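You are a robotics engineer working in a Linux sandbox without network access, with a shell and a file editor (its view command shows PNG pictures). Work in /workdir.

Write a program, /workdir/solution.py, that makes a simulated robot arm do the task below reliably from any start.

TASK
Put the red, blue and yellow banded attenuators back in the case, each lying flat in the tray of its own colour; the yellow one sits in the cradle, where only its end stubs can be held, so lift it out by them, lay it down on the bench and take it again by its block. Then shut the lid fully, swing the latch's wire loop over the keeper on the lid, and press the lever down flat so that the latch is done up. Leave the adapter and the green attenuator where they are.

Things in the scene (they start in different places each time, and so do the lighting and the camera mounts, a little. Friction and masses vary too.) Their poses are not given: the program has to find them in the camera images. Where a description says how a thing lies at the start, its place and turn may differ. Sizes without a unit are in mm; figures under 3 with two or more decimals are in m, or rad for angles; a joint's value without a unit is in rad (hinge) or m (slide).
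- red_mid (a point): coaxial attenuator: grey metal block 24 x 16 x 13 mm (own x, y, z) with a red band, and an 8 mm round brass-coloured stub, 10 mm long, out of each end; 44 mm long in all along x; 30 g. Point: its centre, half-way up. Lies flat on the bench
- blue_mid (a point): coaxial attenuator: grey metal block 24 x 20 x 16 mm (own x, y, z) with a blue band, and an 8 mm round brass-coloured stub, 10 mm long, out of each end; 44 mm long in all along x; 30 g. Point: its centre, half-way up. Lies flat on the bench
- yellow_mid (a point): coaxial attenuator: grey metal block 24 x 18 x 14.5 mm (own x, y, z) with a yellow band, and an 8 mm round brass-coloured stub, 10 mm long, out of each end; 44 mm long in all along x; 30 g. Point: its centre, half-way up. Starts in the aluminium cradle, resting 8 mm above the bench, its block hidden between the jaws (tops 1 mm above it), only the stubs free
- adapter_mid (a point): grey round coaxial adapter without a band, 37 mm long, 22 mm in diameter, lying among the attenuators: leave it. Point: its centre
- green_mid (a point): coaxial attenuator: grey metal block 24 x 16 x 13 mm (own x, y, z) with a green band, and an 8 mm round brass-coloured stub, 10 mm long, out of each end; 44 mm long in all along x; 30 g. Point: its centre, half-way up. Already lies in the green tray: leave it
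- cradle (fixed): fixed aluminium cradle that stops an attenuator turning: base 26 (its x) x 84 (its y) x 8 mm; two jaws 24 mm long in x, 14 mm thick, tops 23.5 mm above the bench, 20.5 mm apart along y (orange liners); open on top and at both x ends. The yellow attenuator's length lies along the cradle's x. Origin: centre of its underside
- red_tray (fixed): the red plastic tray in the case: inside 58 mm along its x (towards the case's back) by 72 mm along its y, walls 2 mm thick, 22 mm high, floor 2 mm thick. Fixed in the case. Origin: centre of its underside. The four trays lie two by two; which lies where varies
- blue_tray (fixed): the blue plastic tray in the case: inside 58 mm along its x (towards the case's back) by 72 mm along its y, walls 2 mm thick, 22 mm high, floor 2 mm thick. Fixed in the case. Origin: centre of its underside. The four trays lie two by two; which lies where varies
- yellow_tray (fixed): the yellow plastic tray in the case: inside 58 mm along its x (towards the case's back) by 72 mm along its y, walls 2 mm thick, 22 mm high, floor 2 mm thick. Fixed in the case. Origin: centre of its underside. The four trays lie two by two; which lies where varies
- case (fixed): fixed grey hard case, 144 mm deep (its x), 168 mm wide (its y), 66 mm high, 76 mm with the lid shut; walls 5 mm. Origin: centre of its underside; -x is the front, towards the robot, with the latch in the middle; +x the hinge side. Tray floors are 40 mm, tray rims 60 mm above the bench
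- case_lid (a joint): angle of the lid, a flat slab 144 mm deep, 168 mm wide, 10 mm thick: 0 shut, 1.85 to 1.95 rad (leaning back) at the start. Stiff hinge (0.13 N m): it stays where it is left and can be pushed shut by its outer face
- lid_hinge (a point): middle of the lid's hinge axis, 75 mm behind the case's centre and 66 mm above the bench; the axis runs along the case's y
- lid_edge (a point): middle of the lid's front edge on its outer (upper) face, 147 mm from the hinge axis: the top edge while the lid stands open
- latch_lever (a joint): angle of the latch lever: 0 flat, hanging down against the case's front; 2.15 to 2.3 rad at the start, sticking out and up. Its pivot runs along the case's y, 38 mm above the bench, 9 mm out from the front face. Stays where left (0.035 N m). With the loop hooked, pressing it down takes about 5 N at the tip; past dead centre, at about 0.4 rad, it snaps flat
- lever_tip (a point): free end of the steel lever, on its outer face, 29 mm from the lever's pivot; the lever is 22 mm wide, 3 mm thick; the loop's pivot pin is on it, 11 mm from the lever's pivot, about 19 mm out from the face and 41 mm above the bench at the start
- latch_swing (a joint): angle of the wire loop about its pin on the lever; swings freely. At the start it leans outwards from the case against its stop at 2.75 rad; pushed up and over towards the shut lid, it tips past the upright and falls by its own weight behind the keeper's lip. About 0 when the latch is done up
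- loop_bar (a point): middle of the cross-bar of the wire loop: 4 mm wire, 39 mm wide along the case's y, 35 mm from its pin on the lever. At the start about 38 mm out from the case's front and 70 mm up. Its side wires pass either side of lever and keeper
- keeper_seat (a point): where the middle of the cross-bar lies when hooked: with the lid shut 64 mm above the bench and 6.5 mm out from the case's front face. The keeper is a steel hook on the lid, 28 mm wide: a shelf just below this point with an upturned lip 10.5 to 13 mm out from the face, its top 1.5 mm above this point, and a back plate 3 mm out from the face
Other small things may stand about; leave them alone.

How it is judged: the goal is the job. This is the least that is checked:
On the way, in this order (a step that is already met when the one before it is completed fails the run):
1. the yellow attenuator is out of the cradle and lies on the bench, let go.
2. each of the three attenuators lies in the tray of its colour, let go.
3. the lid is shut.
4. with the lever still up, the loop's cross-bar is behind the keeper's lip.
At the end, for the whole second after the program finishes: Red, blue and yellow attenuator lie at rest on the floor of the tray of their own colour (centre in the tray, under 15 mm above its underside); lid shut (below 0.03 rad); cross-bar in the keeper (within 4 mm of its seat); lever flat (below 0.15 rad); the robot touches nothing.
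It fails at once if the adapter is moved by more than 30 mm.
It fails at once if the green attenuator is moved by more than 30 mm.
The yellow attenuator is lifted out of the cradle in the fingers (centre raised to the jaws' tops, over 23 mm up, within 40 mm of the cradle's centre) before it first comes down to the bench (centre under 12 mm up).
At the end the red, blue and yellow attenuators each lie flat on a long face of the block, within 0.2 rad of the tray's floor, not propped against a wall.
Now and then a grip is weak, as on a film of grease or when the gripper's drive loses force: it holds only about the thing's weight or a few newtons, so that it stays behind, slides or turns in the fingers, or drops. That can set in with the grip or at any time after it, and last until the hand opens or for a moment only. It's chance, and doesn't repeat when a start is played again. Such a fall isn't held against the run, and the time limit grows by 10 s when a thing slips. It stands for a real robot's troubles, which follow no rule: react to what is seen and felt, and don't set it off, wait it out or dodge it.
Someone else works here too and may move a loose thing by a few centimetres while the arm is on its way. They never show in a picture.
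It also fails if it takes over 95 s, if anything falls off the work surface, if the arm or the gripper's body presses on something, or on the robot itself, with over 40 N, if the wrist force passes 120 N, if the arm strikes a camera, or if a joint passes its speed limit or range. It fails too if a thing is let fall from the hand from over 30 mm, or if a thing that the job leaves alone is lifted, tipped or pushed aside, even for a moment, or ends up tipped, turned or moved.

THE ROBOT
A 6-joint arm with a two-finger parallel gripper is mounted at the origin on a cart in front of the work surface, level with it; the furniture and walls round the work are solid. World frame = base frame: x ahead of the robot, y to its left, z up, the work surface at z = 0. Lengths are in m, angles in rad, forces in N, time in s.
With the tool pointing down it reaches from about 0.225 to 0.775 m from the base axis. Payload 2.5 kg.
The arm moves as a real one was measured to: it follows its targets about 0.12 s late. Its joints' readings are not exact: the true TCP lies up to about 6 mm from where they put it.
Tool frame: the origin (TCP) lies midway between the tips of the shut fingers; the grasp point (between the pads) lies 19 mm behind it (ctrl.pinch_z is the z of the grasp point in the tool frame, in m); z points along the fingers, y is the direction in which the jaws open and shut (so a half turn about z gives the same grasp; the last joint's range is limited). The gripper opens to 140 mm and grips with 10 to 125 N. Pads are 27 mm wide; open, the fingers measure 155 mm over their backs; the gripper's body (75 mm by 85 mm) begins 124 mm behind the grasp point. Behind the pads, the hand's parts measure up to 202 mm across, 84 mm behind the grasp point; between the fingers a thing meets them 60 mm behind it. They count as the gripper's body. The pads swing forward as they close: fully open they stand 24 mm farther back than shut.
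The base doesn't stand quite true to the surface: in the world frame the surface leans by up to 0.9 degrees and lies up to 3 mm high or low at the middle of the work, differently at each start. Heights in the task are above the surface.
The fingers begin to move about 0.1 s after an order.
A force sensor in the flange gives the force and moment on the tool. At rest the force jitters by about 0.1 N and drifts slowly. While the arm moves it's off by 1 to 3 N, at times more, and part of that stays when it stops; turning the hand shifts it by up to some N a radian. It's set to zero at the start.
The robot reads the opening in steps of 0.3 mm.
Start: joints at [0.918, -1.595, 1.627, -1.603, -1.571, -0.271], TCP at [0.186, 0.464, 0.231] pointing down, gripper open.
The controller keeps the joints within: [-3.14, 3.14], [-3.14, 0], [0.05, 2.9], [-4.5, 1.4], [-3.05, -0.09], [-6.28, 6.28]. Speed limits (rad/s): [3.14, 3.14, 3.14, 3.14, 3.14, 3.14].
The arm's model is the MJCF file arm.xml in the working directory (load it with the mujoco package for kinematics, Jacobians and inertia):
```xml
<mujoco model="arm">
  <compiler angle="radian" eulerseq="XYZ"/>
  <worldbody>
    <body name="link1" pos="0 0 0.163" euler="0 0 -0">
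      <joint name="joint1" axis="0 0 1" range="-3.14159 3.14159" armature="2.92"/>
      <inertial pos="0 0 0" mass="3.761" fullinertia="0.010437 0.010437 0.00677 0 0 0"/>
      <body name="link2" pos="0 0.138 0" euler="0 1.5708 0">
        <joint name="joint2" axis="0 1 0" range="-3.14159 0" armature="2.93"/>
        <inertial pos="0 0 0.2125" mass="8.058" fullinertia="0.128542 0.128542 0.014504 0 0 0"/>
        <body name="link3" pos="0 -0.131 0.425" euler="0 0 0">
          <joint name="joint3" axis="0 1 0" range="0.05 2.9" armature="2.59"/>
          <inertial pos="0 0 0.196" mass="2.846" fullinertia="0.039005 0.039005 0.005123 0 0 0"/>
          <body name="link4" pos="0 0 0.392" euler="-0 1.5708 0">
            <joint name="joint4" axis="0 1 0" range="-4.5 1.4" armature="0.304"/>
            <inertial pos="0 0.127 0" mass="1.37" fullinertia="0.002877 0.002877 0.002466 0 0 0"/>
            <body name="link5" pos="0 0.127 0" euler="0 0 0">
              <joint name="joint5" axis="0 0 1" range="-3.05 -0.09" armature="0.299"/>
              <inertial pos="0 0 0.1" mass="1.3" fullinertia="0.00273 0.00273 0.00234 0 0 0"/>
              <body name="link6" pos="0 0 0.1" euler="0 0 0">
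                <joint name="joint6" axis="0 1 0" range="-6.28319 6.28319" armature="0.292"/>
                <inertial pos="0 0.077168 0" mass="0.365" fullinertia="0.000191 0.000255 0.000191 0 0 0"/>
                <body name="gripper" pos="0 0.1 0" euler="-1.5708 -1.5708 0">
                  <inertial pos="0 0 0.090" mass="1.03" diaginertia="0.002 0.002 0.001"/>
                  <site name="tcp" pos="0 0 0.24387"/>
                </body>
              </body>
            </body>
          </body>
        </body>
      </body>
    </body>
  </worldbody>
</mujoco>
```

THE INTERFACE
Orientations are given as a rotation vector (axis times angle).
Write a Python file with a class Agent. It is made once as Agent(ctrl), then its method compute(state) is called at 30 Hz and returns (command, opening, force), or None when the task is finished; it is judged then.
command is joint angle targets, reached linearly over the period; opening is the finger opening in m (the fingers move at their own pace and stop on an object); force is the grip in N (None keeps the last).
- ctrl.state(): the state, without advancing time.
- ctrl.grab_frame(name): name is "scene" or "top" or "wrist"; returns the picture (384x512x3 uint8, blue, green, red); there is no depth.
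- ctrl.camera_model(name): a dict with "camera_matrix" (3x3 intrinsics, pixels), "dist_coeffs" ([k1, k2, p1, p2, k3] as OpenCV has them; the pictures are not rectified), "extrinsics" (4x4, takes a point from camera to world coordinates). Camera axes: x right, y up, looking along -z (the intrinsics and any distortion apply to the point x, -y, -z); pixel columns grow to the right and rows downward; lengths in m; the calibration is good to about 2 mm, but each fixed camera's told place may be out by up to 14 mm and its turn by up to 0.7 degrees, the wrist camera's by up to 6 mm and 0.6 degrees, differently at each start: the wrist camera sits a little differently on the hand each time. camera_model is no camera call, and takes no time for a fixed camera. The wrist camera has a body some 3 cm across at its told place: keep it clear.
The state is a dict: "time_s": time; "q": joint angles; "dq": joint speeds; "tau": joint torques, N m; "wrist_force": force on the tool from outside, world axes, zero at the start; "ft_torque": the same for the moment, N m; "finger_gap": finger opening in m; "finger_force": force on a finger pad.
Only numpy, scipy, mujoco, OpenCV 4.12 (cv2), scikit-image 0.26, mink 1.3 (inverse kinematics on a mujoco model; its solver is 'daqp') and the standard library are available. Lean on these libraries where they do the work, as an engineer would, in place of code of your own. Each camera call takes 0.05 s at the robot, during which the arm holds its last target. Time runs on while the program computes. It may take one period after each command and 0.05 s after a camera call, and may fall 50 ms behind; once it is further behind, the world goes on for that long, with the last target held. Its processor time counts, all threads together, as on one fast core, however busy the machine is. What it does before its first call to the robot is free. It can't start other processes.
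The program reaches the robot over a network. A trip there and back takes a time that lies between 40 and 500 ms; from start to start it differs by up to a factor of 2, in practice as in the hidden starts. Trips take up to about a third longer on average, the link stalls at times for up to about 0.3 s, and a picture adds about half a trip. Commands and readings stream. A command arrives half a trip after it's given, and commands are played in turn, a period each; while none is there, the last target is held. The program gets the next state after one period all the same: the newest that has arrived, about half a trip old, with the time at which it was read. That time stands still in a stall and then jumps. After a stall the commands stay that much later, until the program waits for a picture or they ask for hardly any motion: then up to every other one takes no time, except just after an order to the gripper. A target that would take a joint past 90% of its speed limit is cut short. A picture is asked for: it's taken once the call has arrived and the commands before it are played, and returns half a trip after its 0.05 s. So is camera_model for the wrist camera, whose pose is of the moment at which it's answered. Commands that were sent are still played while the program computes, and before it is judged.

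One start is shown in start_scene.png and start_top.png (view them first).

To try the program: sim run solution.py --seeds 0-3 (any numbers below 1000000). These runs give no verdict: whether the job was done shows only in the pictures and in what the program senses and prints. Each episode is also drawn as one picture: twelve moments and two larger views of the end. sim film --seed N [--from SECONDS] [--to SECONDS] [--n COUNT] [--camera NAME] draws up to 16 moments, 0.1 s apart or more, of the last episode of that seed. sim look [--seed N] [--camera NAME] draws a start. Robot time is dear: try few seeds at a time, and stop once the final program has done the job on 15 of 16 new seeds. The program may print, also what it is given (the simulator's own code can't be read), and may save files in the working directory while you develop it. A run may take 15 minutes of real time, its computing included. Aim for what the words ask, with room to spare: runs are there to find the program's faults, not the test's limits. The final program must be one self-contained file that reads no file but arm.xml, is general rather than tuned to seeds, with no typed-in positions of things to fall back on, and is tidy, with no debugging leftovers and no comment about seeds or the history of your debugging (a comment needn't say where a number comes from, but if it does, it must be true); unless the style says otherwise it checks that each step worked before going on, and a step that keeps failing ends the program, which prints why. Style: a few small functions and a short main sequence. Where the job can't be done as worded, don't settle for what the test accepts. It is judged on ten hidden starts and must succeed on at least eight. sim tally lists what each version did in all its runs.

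View /workdir/start_scene.png

View /workdir/start_top.png

```bash
cd /workdir; ls -la; sim --help; sim run --help; sim look --help; sim film --help; nproc; python -V
```

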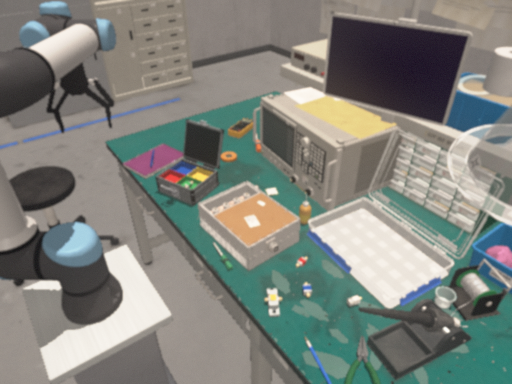

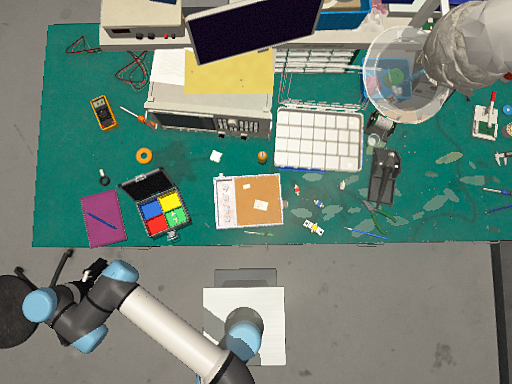

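```text
total 652
drwxr-xr-x  3 agent agent   4096 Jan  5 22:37 .
drwxr-xr-x 23 root  root    4096 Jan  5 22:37 ..
-rw-r--r--  1 agent agent   1910 Jan  1  1970 arm.xml
drwxr-xr-x  2 agent agent   4096 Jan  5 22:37 pics
-rw-r--r--  1 agent agent 299126 Jan  1  1970 start_scene.png
-rw-r--r--  1 agent agent 344775 Jan  1  1970 start_top.png
usage: sim [-h] {run,look,film,tally} ...

positional arguments:
  {run,look,film,tally}

options:
  -h, --help            show this help message and exit
usage: sim run [-h] [--seeds SEEDS] [--film] program

positional arguments:
  program

options:
  -h, --help     show this help message and exit
  --seeds SEEDS
  --film
usage: sim look [-h] [--seed SEED] [--camera CAMERA]

options:
  -h, --help       show this help message and exit
  --seed SEED
  --camera CAMERA
usage: sim film [-h] [--seed SEED] [--from START] [--to STOP] [--n N]
                [--camera CAMERA]

options:
  -h, --help       show this help message and exit
  --seed SEED
  --from START
  --to STOP
  --n N
  --camera CAMERA
4
Python 3.13.15
```

```bash
cd /workdir; ls pics; for s in 0 1; do sim look --seed $s --camera top; done; sim look --seed 0 --camera wrist; sim look --seed 0; ls pics; sim tally; python -c "
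import cv2
a=cv2.imread('start_top.png');cv2.imwrite('z.png',cv2.resize(a[120:270,60:340],None,fx=4,fy=4,interpolation=cv2.INTER_CUBIC))"
```

View /workdir/z.png

```text
picture: /workdir/pics/look_1.png
picture: /workdir/pics/look_2.png
picture: /workdir/pics/look_3.png
picture: /workdir/pics/look_4.png
look_1.png
look_2.png
look_3.png
look_4.png
no runs yet
```

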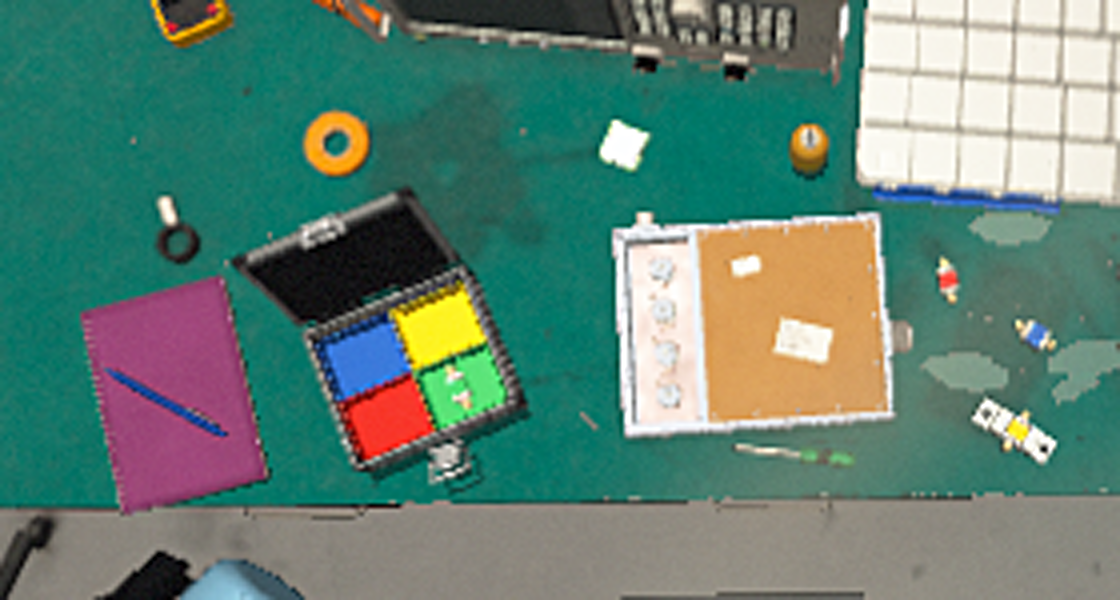

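```bash
cd /workdir; for s in 2 3 4 5 6 7; do sim look --seed $s --camera top; done; python -c "
import cv2,numpy as np
ims=[cv2.imread(f'pics/look_{i}.png') for i in (1,2,5,6,7,8,9,10)]
print(ims[0].shape)
c=[cv2.resize(a[110:270,70:420],None,fx=2.5,fy=2.5,interpolation=cv2.INTER_CUBIC) for a in ims]
cv2.imwrite('z.png',np.vstack([np.hstack(c[i:i+2]) for i in (0,2,4,6)]))"
```

View /workdir/z.png

View /workdir/pics/look_3.png

```text
picture: /workdir/pics/look_5.png
picture: /workdir/pics/look_6.png
picture: /workdir/pics/look_7.png
picture: /workdir/pics/look_8.png
picture: /workdir/pics/look_9.png
picture: /workdir/pics/look_10.png
(384, 512, 3)
```

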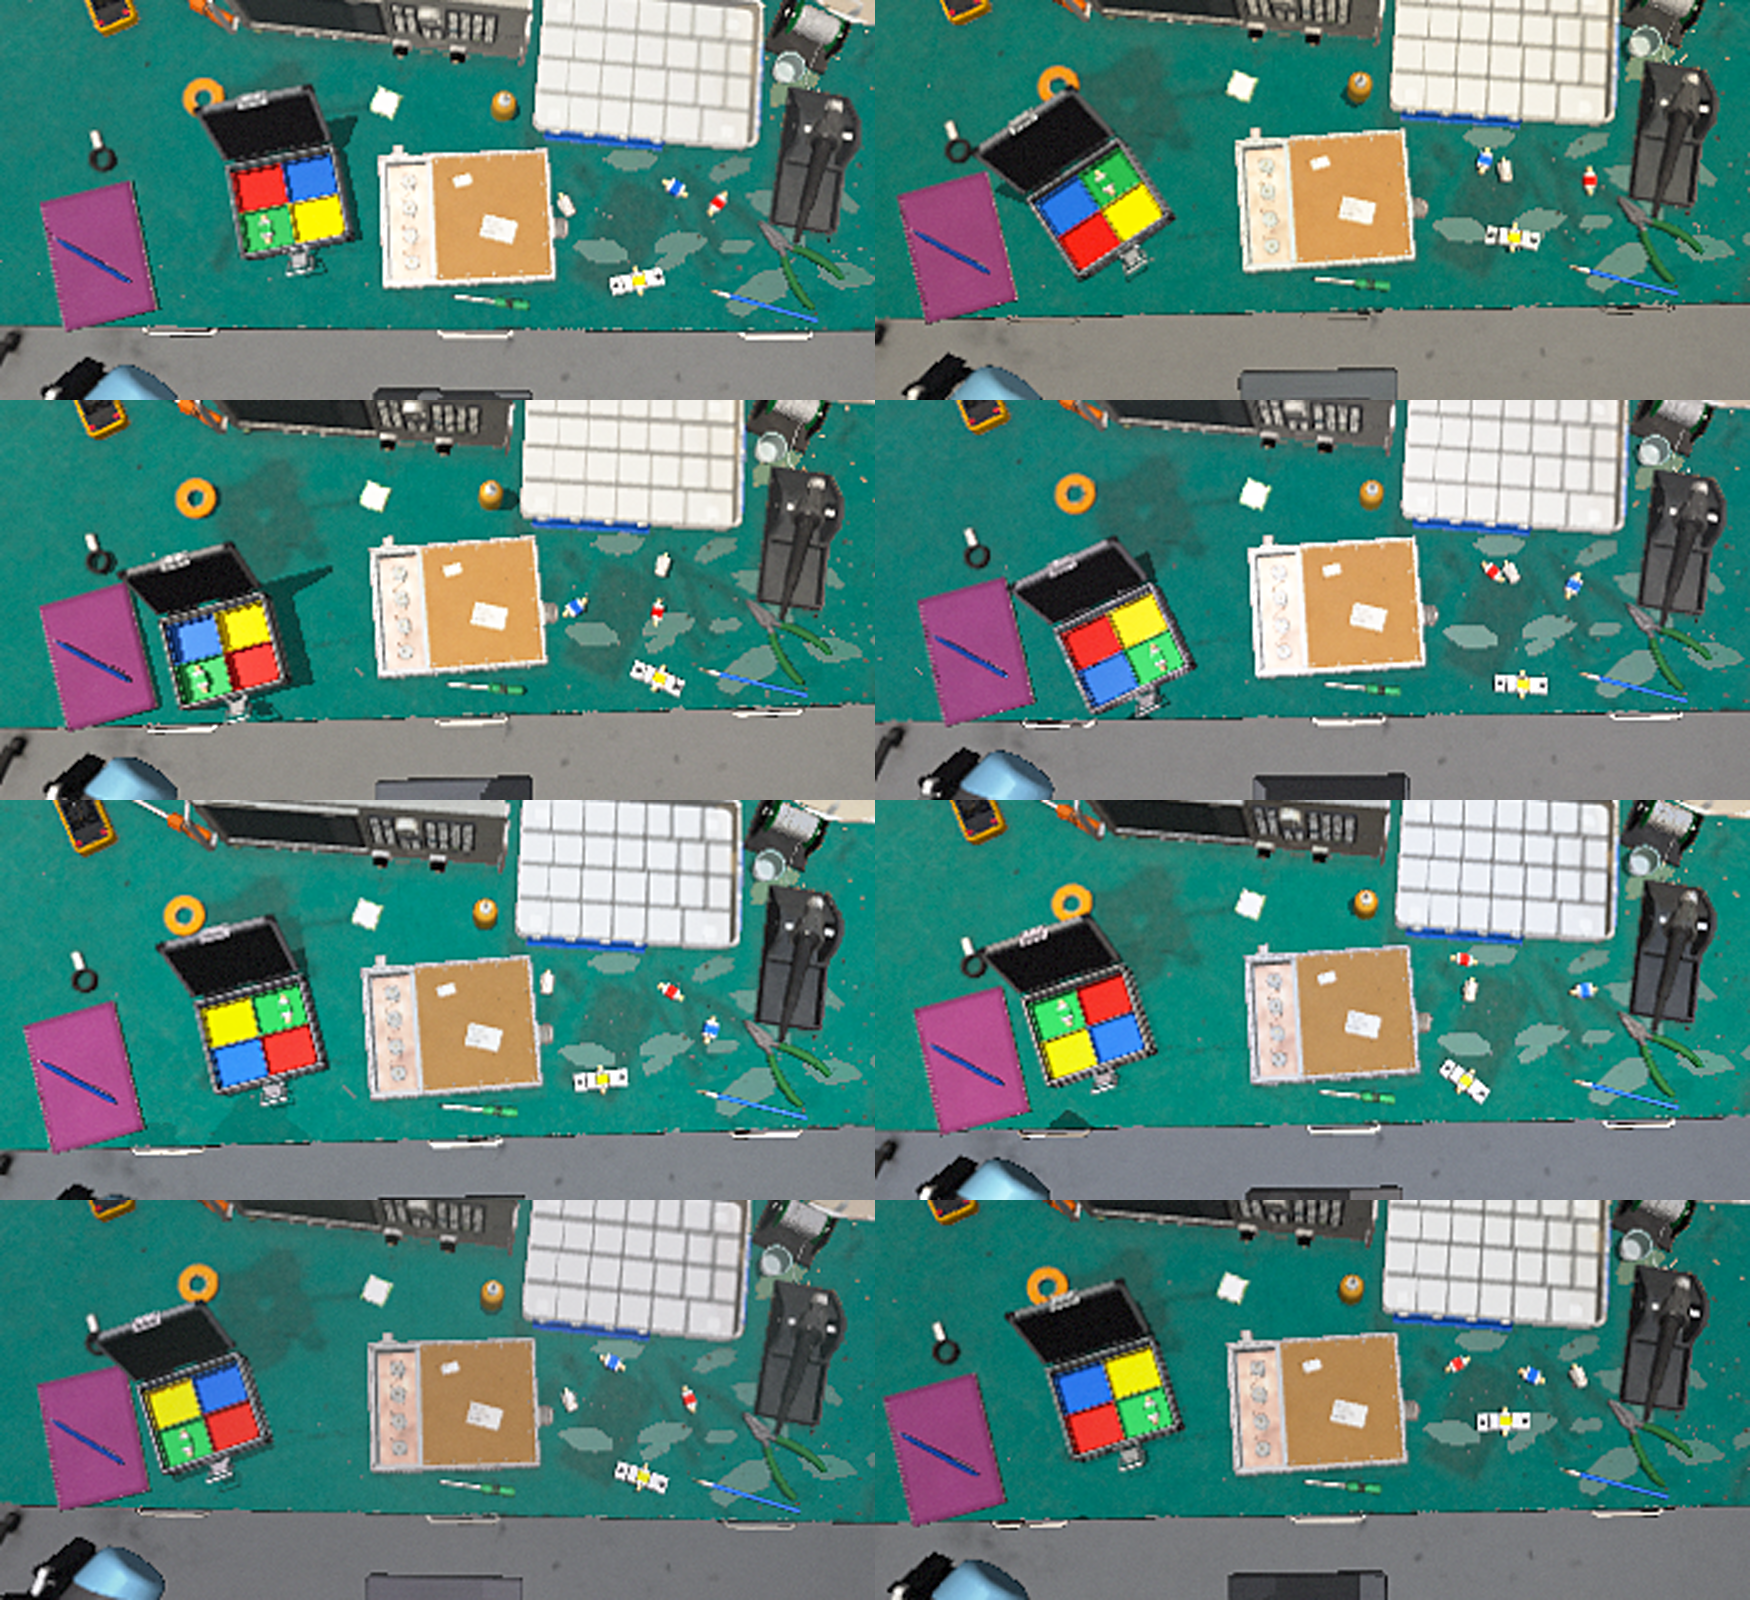

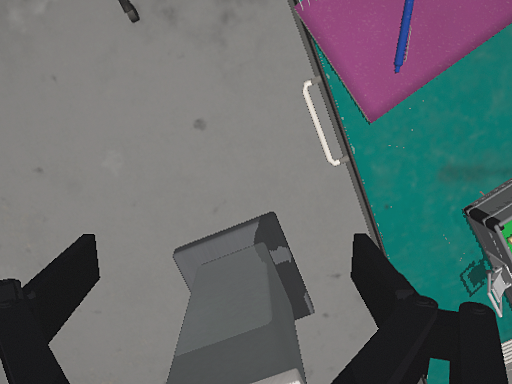

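```bash
cd /workdir; mkdir -p d; cat > probe0.py <<'E'
import numpy as np, mujoco, pickle
np.set_printoptions(precision=4,suppress=True)
class Agent:
    def __init__(s,ctrl):
        s.c=ctrl
    def compute(s,st):
        m=mujoco.MjModel.from_xml_path('arm.xml');d=mujoco.MjData(m)
        d.qpos[:]=st['q'];mujoco.mj_kinematics(m,d)
        T=np.eye(4);T[:3,:3]=d.site_xmat[0].reshape(3,3);T[:3,3]=d.site_xpos[0]
        print(st,T,s.c.pinch_z)
        for n in ('top','scene','wrist'):
            cm=s.c.camera_model(n);print(n,cm, s.c.state()['time_s'])
            s.c.grab_frame(n);print(s.c.state()['time_s'])
        print(np.linalg.inv(T)@np.array(cm['extrinsics']))
        return None
E
sim run probe0.py --seeds 0
```

```text
seed 0: ran (1.83 s)
  peaks (forces smoothed over 0.04 s; joint_speed as a share of its limit): {'wrist_N': 0.03, 'joint_speed': 0.0}
  printed:
    {'time_s': 0.0, 'q': array([ 0.9177, -1.5945,  1.6272, -1.6035, -1.5708, -0.2713]), 'dq': array([ 0.0018, -0.0009, -0.0021, -0.0027, -0.0016, -0.0002]), 'tau': array([ -0.0168, -23.0336, -23.6815,  -2.6276,  -0.0129,   0.0024]), 'wrist_force': array([0., 0., 0.]), 'ft_torque': array([-0.    , -0.0006,  0.0004]), 'finger_force': 0.0, 'finger_gap': 0.13992} [[ 0.3726  0.928   0.      0.1863]
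     [ 0.928  -0.3726 -0.      0.464 ]
     [-0.      0.     -1.      0.2312]
     [ 0.      0.      0.      1.    ]] -0.0188
    top {'camera_matrix': array([[367.6151,   0.    , 253.6475],
           [  0.    , 367.6151, 191.7887],
           [  0.    ,   0.    ,   1.    ]]), 'dist_coeffs': array([-0.0502,  0.    ,  0.    ,  0.    ,  0.    ]), 'extrinsics': array([[-0.003 ,  0.9931, -0.1172,  0.3459],
           [-1.    , -0.0038, -0.0066, -0.0225],
           [-0.007 ,  0.1171,  0.9931,  1.4546],
           [ 0.    ,  0.    ,  0.    ,  1.    ]])} 0.0
    0.1083
    scene {'camera_matrix': array([[396.134 ,   0.    , 248.6088],
           [  0.    , 396.134 , 192.7513],
           [  0.    ,   0.    ,   1.    ]]), 'dist_coeffs': array([-0.0033,  0.    ,  0.    ,  0.    ,  0.    ]), 'extrinsics': array([[ 0.8175,  0.3574, -0.4516, -0.0565],
           [-0.5747,  0.4546, -0.6805, -0.8388],
           [-0.0379,  0.8158,  0.5771,  0.8245],
           [ 0.    ,  0.    ,  0.    ,  1.    ]])} 0.1083
    0.2417
    wrist {'camera_matrix': array([[391.1772,   0.    , 251.6714],
           [  0.    , 391.1772, 192.0293],
           [  0.    ,   0.    ,   1.    ]]), 'dist_coeffs': array([-0.0763,  0.    ,  0.    ,  0.    ,  0.    ]), 'extrinsics': array([[ 0.9281,  0.3606,  0.0931,  0.2327],
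           [-0.3725,  0.8987,  0.2315,  0.5361],
           [-0.0002, -0.2495,  0.9684,  0.4557],
           [ 0.    ,  0.    ,  0.    ,  1.    ]])} 0.3583
    0.5083
    [[ 0.0001  0.9684  0.2495  0.0842]
     [ 1.     -0.0002  0.0001  0.0162]
     [ 0.0002  0.2495 -0.9684 -0.2245]
     [ 0.      0.      0.      1.    ]]
1 run
```

```bash
cd /workdir; cat > base.py <<'E'
import numpy as np, mujoco, mink, cv2, pickle, time
from scipy.spatial.transform import Rotation as Rot, Slerp
np.set_printoptions(precision=4,suppress=True,linewidth=150)
DT=1/30
def pose(p,yaw=0.,tilt=0.):
    T=np.eye(4);T[:3,:3]=Rot.from_euler('ZYX',[yaw,tilt,np.pi]).as_matrix();T[:3,3]=p;return T
class Base:
    def __init__(s,ctrl):
        s.m=mujoco.MjModel.from_xml_path('arm.xml');s.cfg=mink.Configuration(s.m)
        s.task=mink.FrameTask('tcp','site',1.,1.)
        s.c=ctrl;s.st=ctrl.state();s.q=np.array(s.st['q']);s.T=s.fk(s.q);s.open=.14;s.force=20;s.g=s.main();s.rec=[];s.log=[]
        s.cams={n:ctrl.camera_model(n) for n in('top','scene','wrist')};s.T0=s.T.copy()
    def fk(s,q):
        s.cfg.update(q);return s.cfg.get_transform_frame_to_world('tcp','site').as_matrix()
    def ik(s,T):
        s.cfg.update(s.q);s.task.set_target(mink.SE3.from_matrix(T))
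        for _ in range(3): s.cfg.integrate_inplace(mink.solve_ik(s.cfg,[s.task],1.,'daqp',damping=1e-8,limits=[]),1.)
        return s.cfg.q.copy()
    def compute(s,st):
        s.st=st;s.log.append((st,s.T.copy(),s.fk(st['q'])))
        try: next(s.g)
        except StopIteration:
            pickle.dump(dict(rec=s.rec,cams=s.cams,T0=s.T0,log=s.log),open(f'd/{s.name}_{int(time.time()*1000)%10**9}.pk','wb'));return None
        return s.q,s.open,s.force
    def move(s,T,dur):
        A=s.T.copy();sl=Slerp([0,1],Rot.from_matrix([A[:3,:3],T[:3,:3]]));n=int(dur/DT)
        for i in range(1,n+1):
            u=i/n;u=u**3*(10-15*u+6*u*u);s.T=np.eye(4);s.T[:3,:3]=sl(min(u,1)).as_matrix();s.T[:3,3]=A[:3,3]*(1-u)+u*T[:3,3]
            s.q=s.ik(s.T);yield
    def wait(s,t):
        for _ in range(int(t/DT)): yield
    def snap(s,n='wrist'):
        im=s.c.grab_frame(n);st=s.c.state()
        s.rec.append(dict(n=n,im=im,st=st,T=s.fk(st['q']),Tc=s.T.copy(),E=s.c.camera_model(n)['extrinsics']))
E
cat > p1.txt <<'E'
class Agent(Base):
    name='p1'
    def main(s):
        s.snap('top');s.snap('scene');s.snap()
        yield from s.move(pose([.40,.30,.24],.35),1.5);yield from s.wait(.4);s.snap()
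        yield from s.move(pose([.39,.29,.13],.35),1.);yield from s.wait(.4);s.snap()
        yield from s.move(pose([.36,.25,.2],.35),1.)
        yield from s.move(pose([.45,-.28,.2],0),2.);yield from s.wait(.4);s.snap()
        yield from s.move(pose([.45,-.30,.10],0),1.);yield from s.wait(.4);s.snap();s.snap('scene')
        for g in(.1,.06,.03,0):
            s.open=g;yield from s.wait(.8);s.snap()
        s.open=.04
        yield from s.move(pose([.45,-.30,.06],1.0),1.5);yield from s.wait(.4);s.snap();s.snap('scene')
        yield from s.move(pose([.45,-.30,.06],-.6),1.5);yield from s.wait(.4);s.snap();s.snap('scene')
        yield from s.move(pose([.37,-.28,.06],0),1.);yield from s.wait(.4);s.snap()
E
cat base.py p1.txt > probe1.py; sim run probe1.py --seeds 3; cat > show.py <<'E'
import sys,pickle,glob,cv2,numpy as np,os
f=sorted(glob.glob(f'd/{sys.argv[1]}*.pk'),key=os.path.getmtime)[-1];D=pickle.load(open(f,'rb'))
idx=eval(sys.argv[2]) if len(sys.argv)>2 else range(len(D['rec']));sc=float(sys.argv[3]) if len(sys.argv)>3 else 1
ims=[]
for i in idx:
    a=cv2.resize(D['rec'][i]['im'],None,fx=sc,fy=sc,interpolation=cv2.INTER_CUBIC);cv2.putText(a,str(i),(5,20),0,.7,(0,255,255),2);ims.append(a)
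c=min(len(ims),max(1,int(4/sc)))
while len(ims)%c: ims.append(ims[0]*0)
cv2.imwrite('z.png',np.vstack([np.hstack(ims[i:i+c]) for i in range(0,len(ims),c)]))
E
python show.py p1
```

View /workdir/z.png

```text
seed 3: ran (21.44 s)
  peaks (forces smoothed over 0.04 s; joint_speed as a share of its limit): {'wrist_N': 1.07, 'joint_speed': 0.62}; upsets: ['red was moved 25 mm at 6.7 s']
seed 3 drawn, picture: /workdir/pics/film_2_3.png
1 run
```

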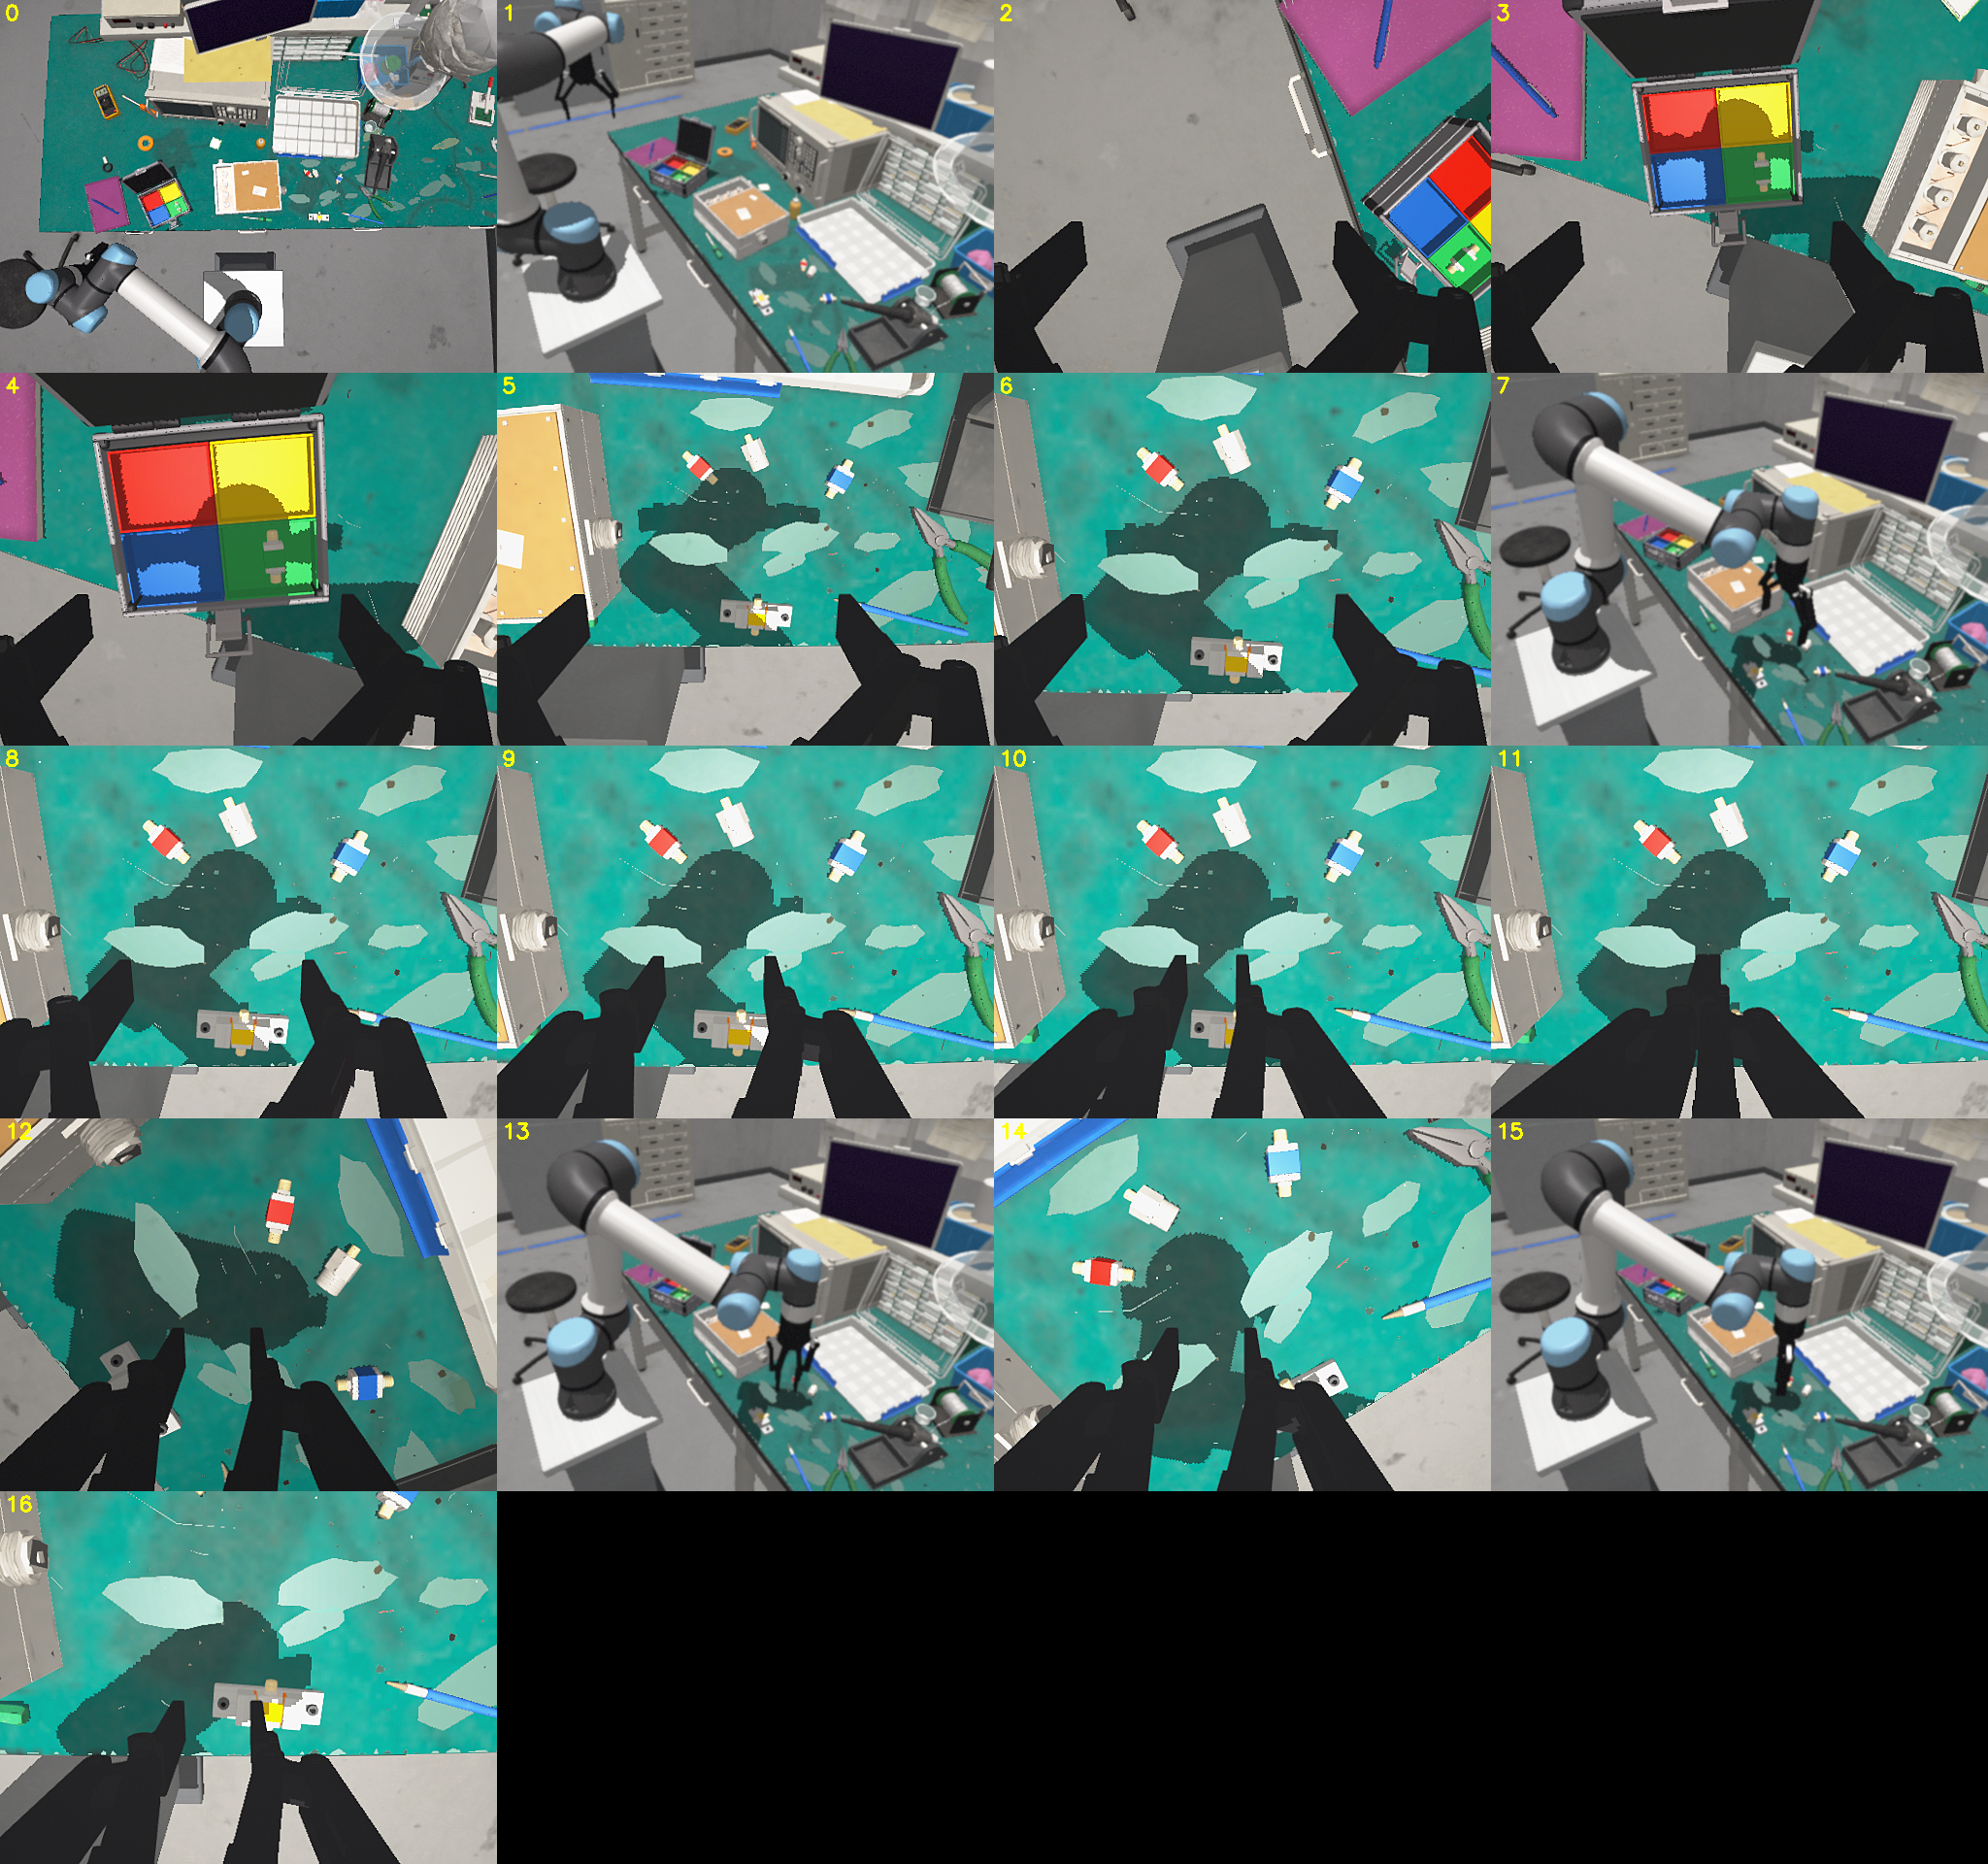

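```bash
cd /workdir; cat > a1.py <<'E'
import pickle,glob,cv2,numpy as np
np.set_printoptions(precision=4,suppress=True,linewidth=150)
D=pickle.load(open(glob.glob('d/p1*')[0],'rb'));R=D['rec']
print(D['cams']['wrist'])
for i,r in enumerate(R):
    if r['n']=='wrist':
        X=np.linalg.inv(r['T'])@r['E'];print(i,X[:3,3],cv2.Rodrigues(X[:3,:3])[0].ravel(),(r['T']-r['Tc'])[:3,3],r['st']['finger_gap'],r['st']['wrist_force'])
def crop(i,x,y,w,h,s): return cv2.resize(R[i]['im'][y:y+h,x:x+w],None,fx=s,fy=s,interpolation=cv2.INTER_NEAREST)
a=crop(4,80,20,300,300,4)
b=np.vstack([crop(12,250,55,100,67,6)[:400],crop(14,255,5,100,80,6)[:400],crop(6,200,260,100,67,6)[:400]])
cv2.imwrite('z.png',np.hstack([a,b]))
t=[(l[0]['time_s'],l[0]['finger_gap'],*(l[2]-l[1])[:3,3]*1000,*l[0]['wrist_force']) for l in D['log']]
print(np.array(t)[170:270:2])
E
python a1.py
```

View /workdir/z.png

```text
{'camera_matrix': array([[391.1772,   0.    , 251.6714],
       [  0.    , 391.1772, 192.0293],
       [  0.    ,   0.    ,   1.    ]]), 'dist_coeffs': array([-0.0763,  0.    ,  0.    ,  0.    ,  0.    ]), 'extrinsics': array([[ 0.9281,  0.3606,  0.0931,  0.2327],
       [-0.3725,  0.8987,  0.2315,  0.5361],
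       [-0.0002, -0.2495,  0.9684,  0.4557],
       [ 0.    ,  0.    ,  0.    ,  1.    ]])}
2 [ 0.0842  0.0162 -0.2245] [2.0874 2.0871 0.2647] [0. 0. 0.] 0.13992 [ 0.0002 -0.0958 -0.0935]
3 [ 0.0842  0.0162 -0.2245] [2.0874 2.0871 0.2647] [0. 0. 0.] 0.13992 [ 0.1229 -0.563  -0.5278]
4 [ 0.0842  0.0162 -0.2245] [2.0874 2.0871 0.2647] [-0.  0.  0.] 0.13992 [ 0.0705 -0.3062 -0.2772]
5 [ 0.0842  0.0162 -0.2246] [2.0874 2.0871 0.2647] [-0. -0. -0.] 0.13992 [ 0.3099 -1.1866 -0.508 ]
6 [ 0.0842  0.0162 -0.2245] [2.0874 2.0871 0.2647] [-0. -0.  0.] 0.13992 [-0.2565 -1.1493  0.0083]
8 [ 0.0842  0.0162 -0.2245] [2.0874 2.0871 0.2647] [ 0. -0.  0.] 0.099905 [-0.1879 -1.2361  0.2442]
9 [ 0.0842  0.0162 -0.2245] [2.0874 2.0871 0.2647] [-0. -0.  0.] 0.05989 [-0.2441 -1.3684 -0.1837]
10 [ 0.0842  0.0162 -0.2245] [2.0874 2.0871 0.2647] [-0. -0.  0.] 0.029945 [ 0.0327 -1.1699 -0.2003]
11 [ 0.0842  0.0162 -0.2245] [2.0874 2.0871 0.2647] [ 0. -0.  0.] 0.0 [-0.1248 -1.0993 -0.2996]
12 [ 0.0842  0.0162 -0.2245] [2.0875 2.087  0.2647] [-0. -0. -0.] 0.040015 [ 0.6987 -0.4324 -0.0474]
14 [ 0.0842  0.0162 -0.2245] [2.0874 2.0871 0.2647] [ 0. -0.  0.] 0.040015 [ 0.0678 -1.5601 -0.1823]
16 [ 0.0842  0.0162 -0.2245] [2.0874 2.0871 0.2647] [ 0. -0.  0.] 0.040015 [ 0.6442 -1.1798 -0.2545]
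[[  6.6917   0.1399 -12.9316  83.6253   0.2425   0.402    0.4874  -1.0324]
 [  6.75     0.1399 -12.536   80.5125   0.2508   1.665   -0.2466   0.3573]
 [  6.825    0.1399 -10.763   68.8875   0.2426  -0.0647  -1.8172  -1.3017]
 [  6.9      0.1399  -8.9615  56.9901   0.201    0.5763  -1.795   -1.2832]
 [  6.9583   0.1399  -8.0382  50.5697   0.1474   0.4782  -0.8421  -0.44  ]
 [  7.025    0.1399  -6.5596  40.8477   0.0832   1.4049  -2.9659  -0.9178]
 [  7.0917   0.1399  -5.0745  31.2627   0.0143   1.4838  -1.8718  -0.2575]
 [  7.1583   0.1399  -3.6647  22.2463  -0.0515   0.2599  -2.2584  -0.6749]
 [  7.225    0.1399  -2.3888  14.2707  -0.0937   1.0664  -1.7624  -0.7755]
 [  7.3      0.1399  -1.247    7.177   -0.1326   0.187   -1.7972  -0.9734]
 [  7.3167   0.1399  -1.0499   5.9712  -0.1368  -0.153   -1.8024  -0.6122]
 [  7.425    0.1399  -0.2728   1.3054  -0.0793   0.0679  -1.2034  -0.5258]
 [  7.4917   0.1399  -0.1165   0.4238  -0.0821   0.0779  -1.4763  -0.6115]
 [  7.5583   0.1399  -0.047    0.1241  -0.0495   0.1787  -1.173   -0.6901]
 [  7.625    0.1399  -0.0217   0.0348  -0.0256   0.3031  -1.2665  -0.727 ]
 [  7.6917   0.1399  -0.0081   0.0116  -0.0147   0.02    -1.1483  -0.7071]
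 [  8.       0.1399  -0.0047   0.0061   0.037    0.249   -1.0582  -0.4333]
 [  8.075    0.1399  -0.0014   0.1727   0.8516   0.2696  -1.168   -0.4965]
 [  8.1417   0.1399   0.0056   0.704    3.5191   0.184   -1.0501  -0.307 ]
 [  8.2083   0.1399   0.0374   1.6146   8.2728  -0.1722  -1.4014  -0.5102]
 [  8.275    0.1399   0.0836   2.7796  14.3968  -0.2831  -0.5909   0.3674]
 [  8.3417   0.1399   0.1217   4.0284  20.8245   0.0607  -1.5588   0.7739]
 [  8.4167   0.1399   0.1732   4.9562  25.7172  -0.097   -1.5855   0.1971]
 [  8.475    0.1399   0.1463   6.0605  31.0806   0.1949  -1.2503   0.581 ]
 [  8.5417   0.1399   0.1867   6.6316  34.1158   0.5955  -1.3964   0.3597]
 [  8.6083   0.1399   0.2087   6.7121  34.6112   0.5086  -1.2266  -0.0483]
 [  8.675    0.1399   0.1725   6.3325  32.4915   0.2674  -1.1527   0.5032]
 [  8.7417   0.1399   0.1138   5.5329  28.1812  -0.0402  -0.8017  -0.7398]
 [  8.8083   0.1399   0.0463   4.4187  22.2536   0.1564  -1.8276  -0.3699]
 [  8.8833   0.1399  -0.0379   2.956   14.4766   0.221   -2.0787  -1.073 ]
 [  8.95     0.1399  -0.0988   1.7857   8.3069   0.5185  -1.3625  -0.791 ]
 [  9.0083   0.1399  -0.1237   0.9864   4.2469   0.6597  -1.6312  -1.134 ]
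 [  9.0667   0.1399  -0.0967   0.4589   1.8094   0.3591  -0.7304  -0.8389]
 [  9.1417   0.1399  -0.0947   0.1842   0.442    0.1183  -1.5165  -0.4819]
 [  9.2167   0.1399  -0.0442   0.0623   0.0953  -0.2784  -1.1579  -0.2592]
 [  9.275    0.1399  -0.0166   0.0284   0.0303  -0.2155  -1.4324  -0.3017]
 [  9.3417   0.1399  -0.0075   0.0089   0.0042  -0.2902  -1.2869  -0.2516]
 [  9.7833   0.1399   0.0013  -0.0009   0.0002  -0.1407  -1.2347  -0.0875]
 [  9.85     0.1399   0.0013  -0.0009   0.0002  -0.0867  -1.073   -0.0616]
 [  9.9167   0.1399   0.0013  -0.0009   0.0002  -0.1374  -1.2477  -0.0956]
 [  9.9833   0.1259   0.0015  -0.0073   0.0077  -0.0612  -1.5099  -0.3593]
 [ 10.05     0.1094  -0.0018  -0.0037   0.0002  -0.1479  -1.2764  -0.4607]
 [ 10.1167   0.1002  -0.0026   0.0034  -0.0054  -0.1712  -1.268   -0.2447]
 [ 10.1833   0.0999  -0.0026   0.0034  -0.0054  -0.0927  -1.1191   0.0689]
 [ 10.25     0.0999   0.0013  -0.0009   0.0002  -0.2509  -1.1958  -0.2793]
 [ 10.3167   0.0999  -0.0026   0.0034  -0.0054  -0.156   -1.1589  -0.1542]
 [ 10.3833   0.0999  -0.0018  -0.0037   0.0002  -0.2426  -1.3314   0.0664]
 [ 10.45     0.0999  -0.0057   0.0007  -0.0054   0.0212  -1.2837  -0.0139]
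 [ 10.5167   0.0999   0.0013  -0.0009   0.0002  -0.1136  -1.4509  -0.016 ]
 [ 10.8167   0.0999  -0.0018  -0.0037   0.0002   0.1228  -1.2468   0.0597]]
```

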